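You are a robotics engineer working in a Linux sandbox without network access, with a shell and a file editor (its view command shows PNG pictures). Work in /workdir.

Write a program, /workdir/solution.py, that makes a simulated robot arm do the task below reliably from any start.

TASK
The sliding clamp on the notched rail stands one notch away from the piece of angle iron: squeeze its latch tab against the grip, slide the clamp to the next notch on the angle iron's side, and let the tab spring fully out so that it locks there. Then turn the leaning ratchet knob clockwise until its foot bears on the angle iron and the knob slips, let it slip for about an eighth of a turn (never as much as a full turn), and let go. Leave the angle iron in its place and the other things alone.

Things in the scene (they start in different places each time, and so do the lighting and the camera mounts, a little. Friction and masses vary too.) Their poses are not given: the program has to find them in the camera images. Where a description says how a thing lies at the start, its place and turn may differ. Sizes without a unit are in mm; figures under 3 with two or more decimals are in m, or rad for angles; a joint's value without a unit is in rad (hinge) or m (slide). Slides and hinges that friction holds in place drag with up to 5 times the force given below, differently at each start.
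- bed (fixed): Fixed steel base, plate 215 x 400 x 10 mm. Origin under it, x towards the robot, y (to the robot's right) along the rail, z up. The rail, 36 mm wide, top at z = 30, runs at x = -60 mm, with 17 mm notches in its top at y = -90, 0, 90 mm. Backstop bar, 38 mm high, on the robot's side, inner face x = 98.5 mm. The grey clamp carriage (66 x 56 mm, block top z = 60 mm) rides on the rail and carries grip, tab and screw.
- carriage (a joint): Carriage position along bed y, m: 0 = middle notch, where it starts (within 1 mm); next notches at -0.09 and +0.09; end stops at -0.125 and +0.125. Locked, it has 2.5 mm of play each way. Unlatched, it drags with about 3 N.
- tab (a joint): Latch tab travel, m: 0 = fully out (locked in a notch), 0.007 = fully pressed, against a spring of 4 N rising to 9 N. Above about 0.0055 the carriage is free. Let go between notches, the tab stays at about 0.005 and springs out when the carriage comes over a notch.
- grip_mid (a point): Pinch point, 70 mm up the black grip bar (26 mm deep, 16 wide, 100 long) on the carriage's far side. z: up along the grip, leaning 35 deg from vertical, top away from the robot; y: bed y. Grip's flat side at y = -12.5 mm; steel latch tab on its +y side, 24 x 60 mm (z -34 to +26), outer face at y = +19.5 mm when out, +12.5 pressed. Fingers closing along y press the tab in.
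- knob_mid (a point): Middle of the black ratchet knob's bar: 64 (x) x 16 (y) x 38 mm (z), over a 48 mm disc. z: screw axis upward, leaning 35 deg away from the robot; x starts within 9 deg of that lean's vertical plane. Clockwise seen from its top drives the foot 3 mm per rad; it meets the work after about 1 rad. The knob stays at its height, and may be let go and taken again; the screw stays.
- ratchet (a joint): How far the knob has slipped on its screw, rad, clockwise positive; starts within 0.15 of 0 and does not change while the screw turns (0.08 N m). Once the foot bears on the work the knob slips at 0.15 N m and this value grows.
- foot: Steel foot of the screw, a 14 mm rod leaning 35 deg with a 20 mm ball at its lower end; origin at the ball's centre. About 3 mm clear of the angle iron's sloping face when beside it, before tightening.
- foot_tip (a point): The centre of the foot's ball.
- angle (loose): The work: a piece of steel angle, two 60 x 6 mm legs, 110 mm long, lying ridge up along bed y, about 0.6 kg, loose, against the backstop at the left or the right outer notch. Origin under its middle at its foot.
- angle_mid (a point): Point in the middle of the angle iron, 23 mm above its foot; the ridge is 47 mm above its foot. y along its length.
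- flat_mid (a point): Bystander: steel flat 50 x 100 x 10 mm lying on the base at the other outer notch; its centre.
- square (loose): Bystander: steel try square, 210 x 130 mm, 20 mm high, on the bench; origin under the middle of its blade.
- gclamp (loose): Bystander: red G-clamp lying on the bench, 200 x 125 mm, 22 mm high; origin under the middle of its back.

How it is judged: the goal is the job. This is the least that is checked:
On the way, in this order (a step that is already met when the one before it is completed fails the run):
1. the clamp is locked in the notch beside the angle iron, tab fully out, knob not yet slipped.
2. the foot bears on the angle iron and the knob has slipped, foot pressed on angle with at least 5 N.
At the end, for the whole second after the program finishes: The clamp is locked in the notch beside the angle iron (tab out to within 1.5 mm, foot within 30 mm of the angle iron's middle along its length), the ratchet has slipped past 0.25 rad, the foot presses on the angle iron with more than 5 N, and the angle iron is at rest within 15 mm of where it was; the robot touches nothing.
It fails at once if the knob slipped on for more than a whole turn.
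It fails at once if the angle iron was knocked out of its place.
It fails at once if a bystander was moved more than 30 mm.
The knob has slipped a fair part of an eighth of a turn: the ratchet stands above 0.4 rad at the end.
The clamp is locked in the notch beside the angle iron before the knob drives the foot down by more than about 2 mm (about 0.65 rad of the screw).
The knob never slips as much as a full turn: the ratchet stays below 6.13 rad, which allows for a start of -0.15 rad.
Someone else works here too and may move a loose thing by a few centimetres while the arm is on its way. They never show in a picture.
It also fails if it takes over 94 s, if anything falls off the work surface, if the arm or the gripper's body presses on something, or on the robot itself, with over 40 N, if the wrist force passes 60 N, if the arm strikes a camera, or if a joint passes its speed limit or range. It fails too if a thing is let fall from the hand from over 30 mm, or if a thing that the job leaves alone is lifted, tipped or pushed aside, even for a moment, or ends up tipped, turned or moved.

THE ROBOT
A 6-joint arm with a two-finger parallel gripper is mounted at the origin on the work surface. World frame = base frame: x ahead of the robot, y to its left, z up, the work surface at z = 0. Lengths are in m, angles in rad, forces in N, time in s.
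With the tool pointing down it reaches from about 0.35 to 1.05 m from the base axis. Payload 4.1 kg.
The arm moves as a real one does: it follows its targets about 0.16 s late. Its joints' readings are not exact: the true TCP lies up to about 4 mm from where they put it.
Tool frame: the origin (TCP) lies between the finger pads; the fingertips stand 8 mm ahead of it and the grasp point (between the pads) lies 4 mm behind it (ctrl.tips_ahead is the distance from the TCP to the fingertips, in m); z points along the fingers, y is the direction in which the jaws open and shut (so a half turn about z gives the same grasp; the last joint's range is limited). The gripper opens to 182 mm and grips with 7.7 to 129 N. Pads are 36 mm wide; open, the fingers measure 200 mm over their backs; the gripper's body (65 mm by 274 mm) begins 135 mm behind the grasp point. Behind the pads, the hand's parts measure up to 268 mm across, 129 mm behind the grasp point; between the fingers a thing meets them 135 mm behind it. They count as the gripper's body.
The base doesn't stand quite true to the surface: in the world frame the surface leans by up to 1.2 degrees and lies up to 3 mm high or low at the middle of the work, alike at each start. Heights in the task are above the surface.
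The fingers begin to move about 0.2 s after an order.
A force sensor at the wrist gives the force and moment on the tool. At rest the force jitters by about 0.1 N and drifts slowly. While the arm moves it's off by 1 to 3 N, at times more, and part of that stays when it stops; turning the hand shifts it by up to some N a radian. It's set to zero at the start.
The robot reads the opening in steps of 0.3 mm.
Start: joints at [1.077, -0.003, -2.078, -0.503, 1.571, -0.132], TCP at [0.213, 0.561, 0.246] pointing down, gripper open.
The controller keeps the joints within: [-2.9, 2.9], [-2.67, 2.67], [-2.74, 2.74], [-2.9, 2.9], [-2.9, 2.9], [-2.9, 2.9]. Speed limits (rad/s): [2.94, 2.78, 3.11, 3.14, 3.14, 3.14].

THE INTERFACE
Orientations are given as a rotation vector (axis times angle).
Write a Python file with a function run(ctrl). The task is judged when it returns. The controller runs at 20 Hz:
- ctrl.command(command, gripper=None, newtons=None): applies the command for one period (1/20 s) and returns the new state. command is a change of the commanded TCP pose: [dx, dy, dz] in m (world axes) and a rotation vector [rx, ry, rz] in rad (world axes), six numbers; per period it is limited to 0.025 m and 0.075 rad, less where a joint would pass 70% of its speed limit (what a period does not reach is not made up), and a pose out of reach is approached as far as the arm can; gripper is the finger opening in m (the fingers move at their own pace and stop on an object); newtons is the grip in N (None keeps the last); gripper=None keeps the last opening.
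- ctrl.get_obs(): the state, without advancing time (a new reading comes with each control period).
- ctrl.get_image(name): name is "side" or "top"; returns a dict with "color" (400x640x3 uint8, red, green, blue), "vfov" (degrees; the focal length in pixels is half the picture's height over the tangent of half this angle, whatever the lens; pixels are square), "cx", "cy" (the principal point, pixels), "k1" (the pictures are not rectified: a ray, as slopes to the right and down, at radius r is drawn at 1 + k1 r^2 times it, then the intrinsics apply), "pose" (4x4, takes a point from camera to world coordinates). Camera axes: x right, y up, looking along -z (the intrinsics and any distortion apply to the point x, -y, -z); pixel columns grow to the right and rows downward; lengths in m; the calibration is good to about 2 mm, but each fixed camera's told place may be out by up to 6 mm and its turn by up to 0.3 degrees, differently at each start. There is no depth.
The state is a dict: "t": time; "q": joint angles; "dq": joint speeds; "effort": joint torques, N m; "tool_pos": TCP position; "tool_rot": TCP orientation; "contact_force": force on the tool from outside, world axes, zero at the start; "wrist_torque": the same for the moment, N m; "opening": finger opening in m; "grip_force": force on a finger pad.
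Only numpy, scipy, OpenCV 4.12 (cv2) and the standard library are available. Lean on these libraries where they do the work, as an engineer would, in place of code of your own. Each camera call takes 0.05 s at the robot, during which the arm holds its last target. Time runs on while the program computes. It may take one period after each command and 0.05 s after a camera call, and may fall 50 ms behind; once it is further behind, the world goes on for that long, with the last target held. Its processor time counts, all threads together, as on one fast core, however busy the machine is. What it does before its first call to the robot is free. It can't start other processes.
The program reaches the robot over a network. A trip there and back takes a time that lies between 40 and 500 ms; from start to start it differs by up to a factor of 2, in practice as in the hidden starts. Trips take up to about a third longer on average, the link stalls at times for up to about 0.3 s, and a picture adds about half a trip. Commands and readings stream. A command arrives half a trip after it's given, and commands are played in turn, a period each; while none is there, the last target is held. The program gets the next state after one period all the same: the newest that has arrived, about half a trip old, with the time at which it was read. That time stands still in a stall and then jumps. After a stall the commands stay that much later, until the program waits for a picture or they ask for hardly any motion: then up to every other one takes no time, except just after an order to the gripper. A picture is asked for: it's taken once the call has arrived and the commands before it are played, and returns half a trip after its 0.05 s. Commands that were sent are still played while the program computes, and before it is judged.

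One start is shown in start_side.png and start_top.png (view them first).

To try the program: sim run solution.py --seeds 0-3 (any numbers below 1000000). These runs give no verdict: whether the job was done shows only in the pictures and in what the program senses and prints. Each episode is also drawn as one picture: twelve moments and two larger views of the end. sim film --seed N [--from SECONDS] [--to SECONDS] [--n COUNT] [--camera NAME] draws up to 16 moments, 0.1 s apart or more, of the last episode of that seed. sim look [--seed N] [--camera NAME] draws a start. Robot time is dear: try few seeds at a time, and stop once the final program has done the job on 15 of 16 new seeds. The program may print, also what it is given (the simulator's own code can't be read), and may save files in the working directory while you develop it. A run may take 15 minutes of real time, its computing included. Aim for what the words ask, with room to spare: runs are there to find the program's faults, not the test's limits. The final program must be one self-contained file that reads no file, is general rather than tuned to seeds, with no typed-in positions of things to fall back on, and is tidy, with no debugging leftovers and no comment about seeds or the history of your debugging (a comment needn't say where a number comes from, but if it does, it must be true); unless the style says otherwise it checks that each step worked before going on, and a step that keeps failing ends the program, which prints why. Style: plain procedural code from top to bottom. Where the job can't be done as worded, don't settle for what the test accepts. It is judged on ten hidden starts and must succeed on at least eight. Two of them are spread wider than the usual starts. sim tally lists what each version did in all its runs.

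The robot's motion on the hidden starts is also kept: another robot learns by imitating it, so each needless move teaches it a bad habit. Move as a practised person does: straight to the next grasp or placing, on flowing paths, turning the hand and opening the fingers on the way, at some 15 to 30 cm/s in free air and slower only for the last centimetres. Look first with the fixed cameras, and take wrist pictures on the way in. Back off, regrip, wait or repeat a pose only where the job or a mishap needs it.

View /workdir/start_side.png

View /workdir/start_top.png

```bash
cd /workdir; ls -la; sim --help; sim run --help; sim look --help; sim film --help; nproc; python3 -c "import sys,scipy,numpy;print(sys.version,scipy.__version__,numpy.__version__)"; python3 -c "import matplotlib"
```

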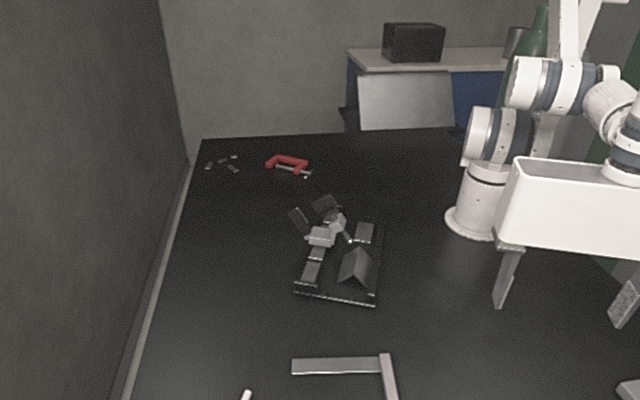

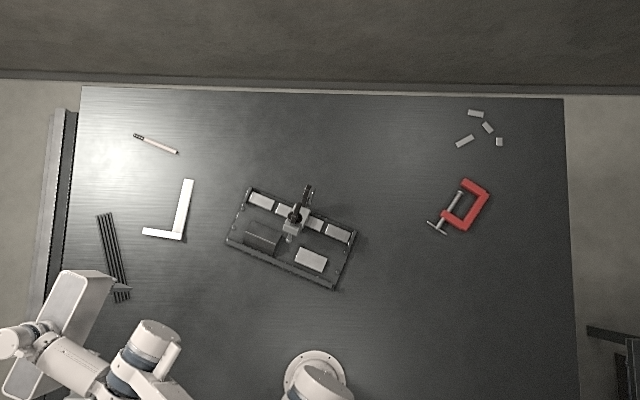

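```text
total 712
drwxr-xr-x  3 agent agent   4096 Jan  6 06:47 .
drwxr-xr-x 23 root  root    4096 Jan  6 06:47 ..
drwxr-xr-x  2 agent agent   4096 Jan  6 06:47 pics
-rw-r--r--  1 agent agent 374653 Jan  1  1970 start_side.png
-rw-r--r--  1 agent agent 339141 Jan  1  1970 start_top.png
usage: sim [-h] {run,look,film,tally} ...

positional arguments:
  {run,look,film,tally}

options:
  -h, --help            show this help message and exit
usage: sim run [-h] [--seeds SEEDS] [--film] program

positional arguments:
  program

options:
  -h, --help     show this help message and exit
  --seeds SEEDS
  --film
usage: sim look [-h] [--seed SEED] [--camera CAMERA]

options:
  -h, --help       show this help message and exit
  --seed SEED
  --camera CAMERA
usage: sim film [-h] [--seed SEED] [--from START] [--to STOP] [--n N]
                [--camera CAMERA]

options:
  -h, --help       show this help message and exit
  --seed SEED
  --from START
  --to STOP
  --n N
  --camera CAMERA
4
3.13.15 (main, Aug  5 2026, 12:25:43) [GCC 15.3.0] 1.16.1 2.3.5
Traceback (most recent call last):
  File "<string>", line 1, in <module>
    import matplotlib
ModuleNotFoundError: No module named 'matplotlib'
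```

```bash
cd /workdir; ls pics; python3 -c "
import cv2,numpy as np
a=cv2.imread('start_side.png')[180:320,260:410];b=cv2.imread('start_top.png')[165:305,215:365]
o=np.hstack([cv2.resize(x,None,fx=6,fy=6,interpolation=cv2.INTER_CUBIC) for x in (a,b)])
o=(255*(o/255.)**0.6).astype('uint8');cv2.imwrite('z.png',o)"; sim look --seed 1; sim tally
```

View /workdir/z.png

```text
picture: /workdir/pics/look_1.png
no runs yet
```

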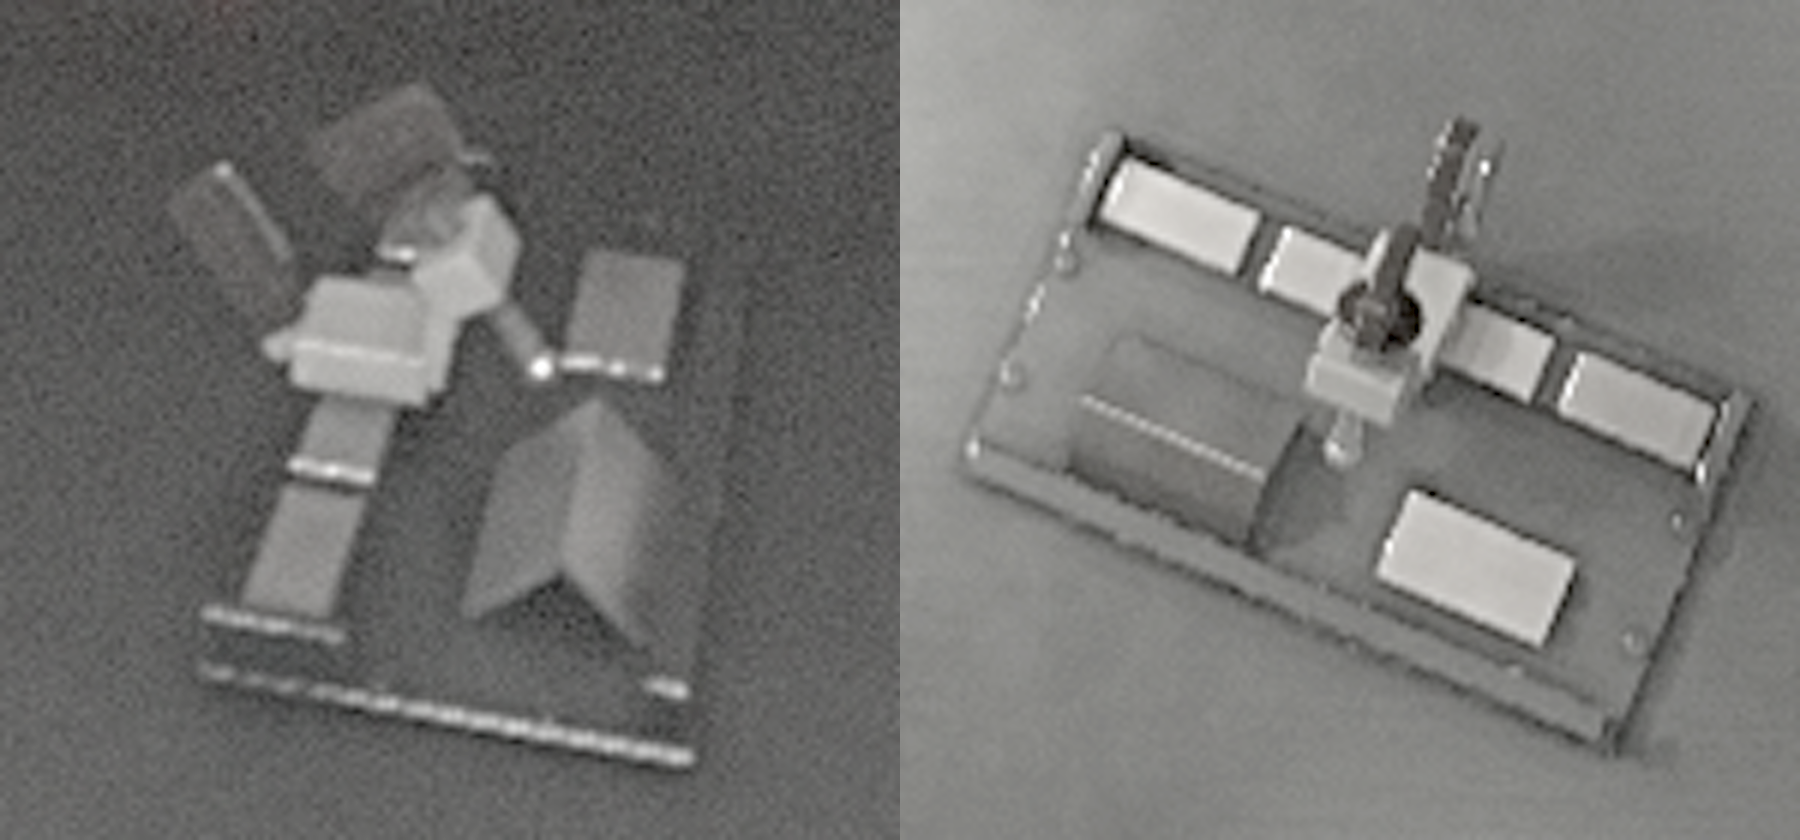

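View /workdir/pics/look_1.png

```bash
cd /workdir; mkdir -p data; cat > cap.py <<'E'
import pickle,os,time,numpy as np
def run(ctrl):
    o=ctrl.get_obs()
    d={'obs':o,'top':[],'side':[]}
    for i in range(2):
        for n in ('top','side'):
            d[n].append(ctrl.get_image(n)); print(n,ctrl.get_obs()['t'])
    k=len(os.listdir('/workdir/data'))
    name='/workdir/data/c_%d.pkl'%int(abs(d['top'][0]['pose'][0,3])*1e7)
    pickle.dump(d,open(name,'wb')); print(name)
    print(o,ctrl.tips_ahead,[a for a in dir(ctrl) if a[0]!='_'])
    for n in ('top','side'): print({k:v for k,v in d[n][0].items() if k!='color'})
E
time sim run cap.py --seeds 0-1
```

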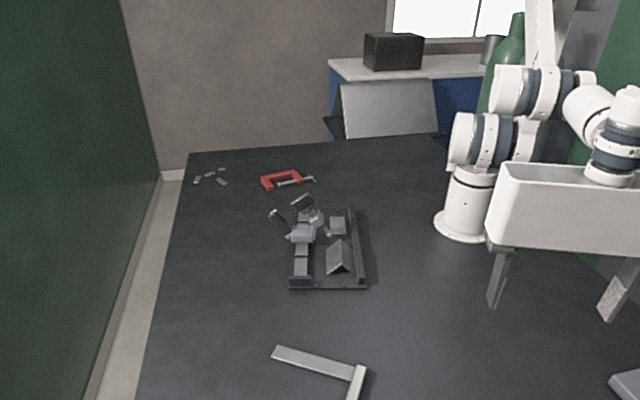

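```text
seed 0: ran (2.62 s)
  peaks (forces smoothed over 0.04 s; joint_speed as a share of its limit): {'wrist_N': 0.03, 'joint_speed': 0.0}
  printed:
    top 0.2333
    side 0.5417
    top 0.875
    side 1.2333
    /workdir/data/c_3655917.pkl
    {'t': 0.0, 'q': array([ 1.07649977, -0.00294931, -2.07834903, -0.50316278,  1.57080322,
           -0.13150429]), 'dq': array([ 4.34690854e-04, -2.22018564e-04, -1.02020224e-03, -5.33755095e-04,
           -7.23514452e-04,  9.86358240e-05]), 'effort': array([-3.47345099e-02, -4.04394458e+01,  2.84670350e+01, -6.46281072e+00,
           -2.15890300e-02,  1.50225978e-02]), 'tool_pos': array([0.21268701, 0.56054815, 0.24576233]), 'tool_rot': array([ 2.58521333e+00,  1.78386990e+00, -2.01947361e-03]), 'contact_force': array([0., 0., 0.]), 'wrist_torque': array([-6.17132682e-05, -8.68325400e-04,  5.25259065e-04]), 'grip_force': 0.0, 'opening': 0.18209000000000003} 0.008 ['MotionError', 'command', 'get_image', 'get_obs', 'tips_ahead']
    {'vfov': 50.55266025430904, 'cx': 327.45187919732416, 'cy': 210.81733649650587, 'k1': 0.040043544118026166, 'pose': array([[ 0.01103764,  0.99281617, -0.11913952,  0.36559179],
           [-0.99989329,  0.00981827, -0.01081689, -0.0381266 ],
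           [-0.00956944,  0.1192462 ,  0.9928186 ,  1.4625012 ],
           [ 0.        ,  0.        ,  0.        ,  1.        ]])}
    {'vfov': 56.10234171116471, 'cx': 315.3120803325636, 'cy': 206.35403201368408, 'k1': -0.023409420358142297, 'pose': array([[-0.98689961, -0.08834838,  0.13499529,  0.68709998],
           [ 0.16133055, -0.53381818,  0.83006663,  0.93433806],
           [-0.0012721 ,  0.84097129,  0.54107824,  0.7420679 ],
           [ 0.        ,  0.        ,  0.        ,  1.        ]])}
seed 1: ran (3.41 s)
  peaks (forces smoothed over 0.04 s; joint_speed as a share of its limit): {'wrist_N': 0.03, 'joint_speed': 0.0}
  printed:
    top 0.3417
    side 0.8917
    top 1.45
    side 1.9417
    /workdir/data/c_3649394.pkl
    {'t': 0.0, 'q': array([ 1.07650165, -0.00294759, -2.07835166, -0.50316466,  1.57080375,
           -0.13149931]), 'dq': array([-0.00015156,  0.00019124, -0.00089517, -0.00021621,  0.00090783,
            0.00083834]), 'effort': array([-2.66722491e-02, -4.04881982e+01,  2.84854358e+01, -6.45728945e+00,
            1.94944569e-02,  3.47729318e-02]), 'tool_pos': array([0.2126854 , 0.56054785, 0.24576016]), 'tool_rot': array([ 2.58521555e+00,  1.78386552e+00, -2.02331274e-03]), 'contact_force': array([0., 0., 0.]), 'wrist_torque': array([0.01006439, 0.0067092 , 0.00379237]), 'grip_force': 0.0, 'opening': 0.18209000000000003} 0.008 ['MotionError', 'command', 'get_image', 'get_obs', 'tips_ahead']
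    {'vfov': 50.55266025430904, 'cx': 327.45187919732416, 'cy': 210.81733649650587, 'k1': 0.040043544118026166, 'pose': array([[ 0.01425647,  0.99231963, -0.12287595,  0.36493943],
           [-0.99982807,  0.01560462,  0.01001625, -0.01727554],
           [ 0.01185676,  0.12271203,  0.99237149,  1.44459117],
           [ 0.        ,  0.        ,  0.        ,  1.        ]])}
    {'vfov': 56.10234171116471, 'cx': 315.3120803325636, 'cy': 206.35403201368408, 'k1': -0.023409420358142297, 'pose': array([[-9.80728120e-01, -1.03387246e-01,  1.65781279e-01,
             7.03575390e-01],
           [ 1.95377279e-01, -5.20151100e-01,  8.31426817e-01,
             9.31813670e-01],
           [ 2.72386082e-04,  8.47793554e-01,  5.30326329e-01,
             7.37854772e-01],
           [ 0.00000000e+00,  0.00000000e+00,  0.00000000e+00,
             1.00000000e+00]])}
2 run

real	0m5.782s
user	0m0.031s
sys	0m0.004s
```

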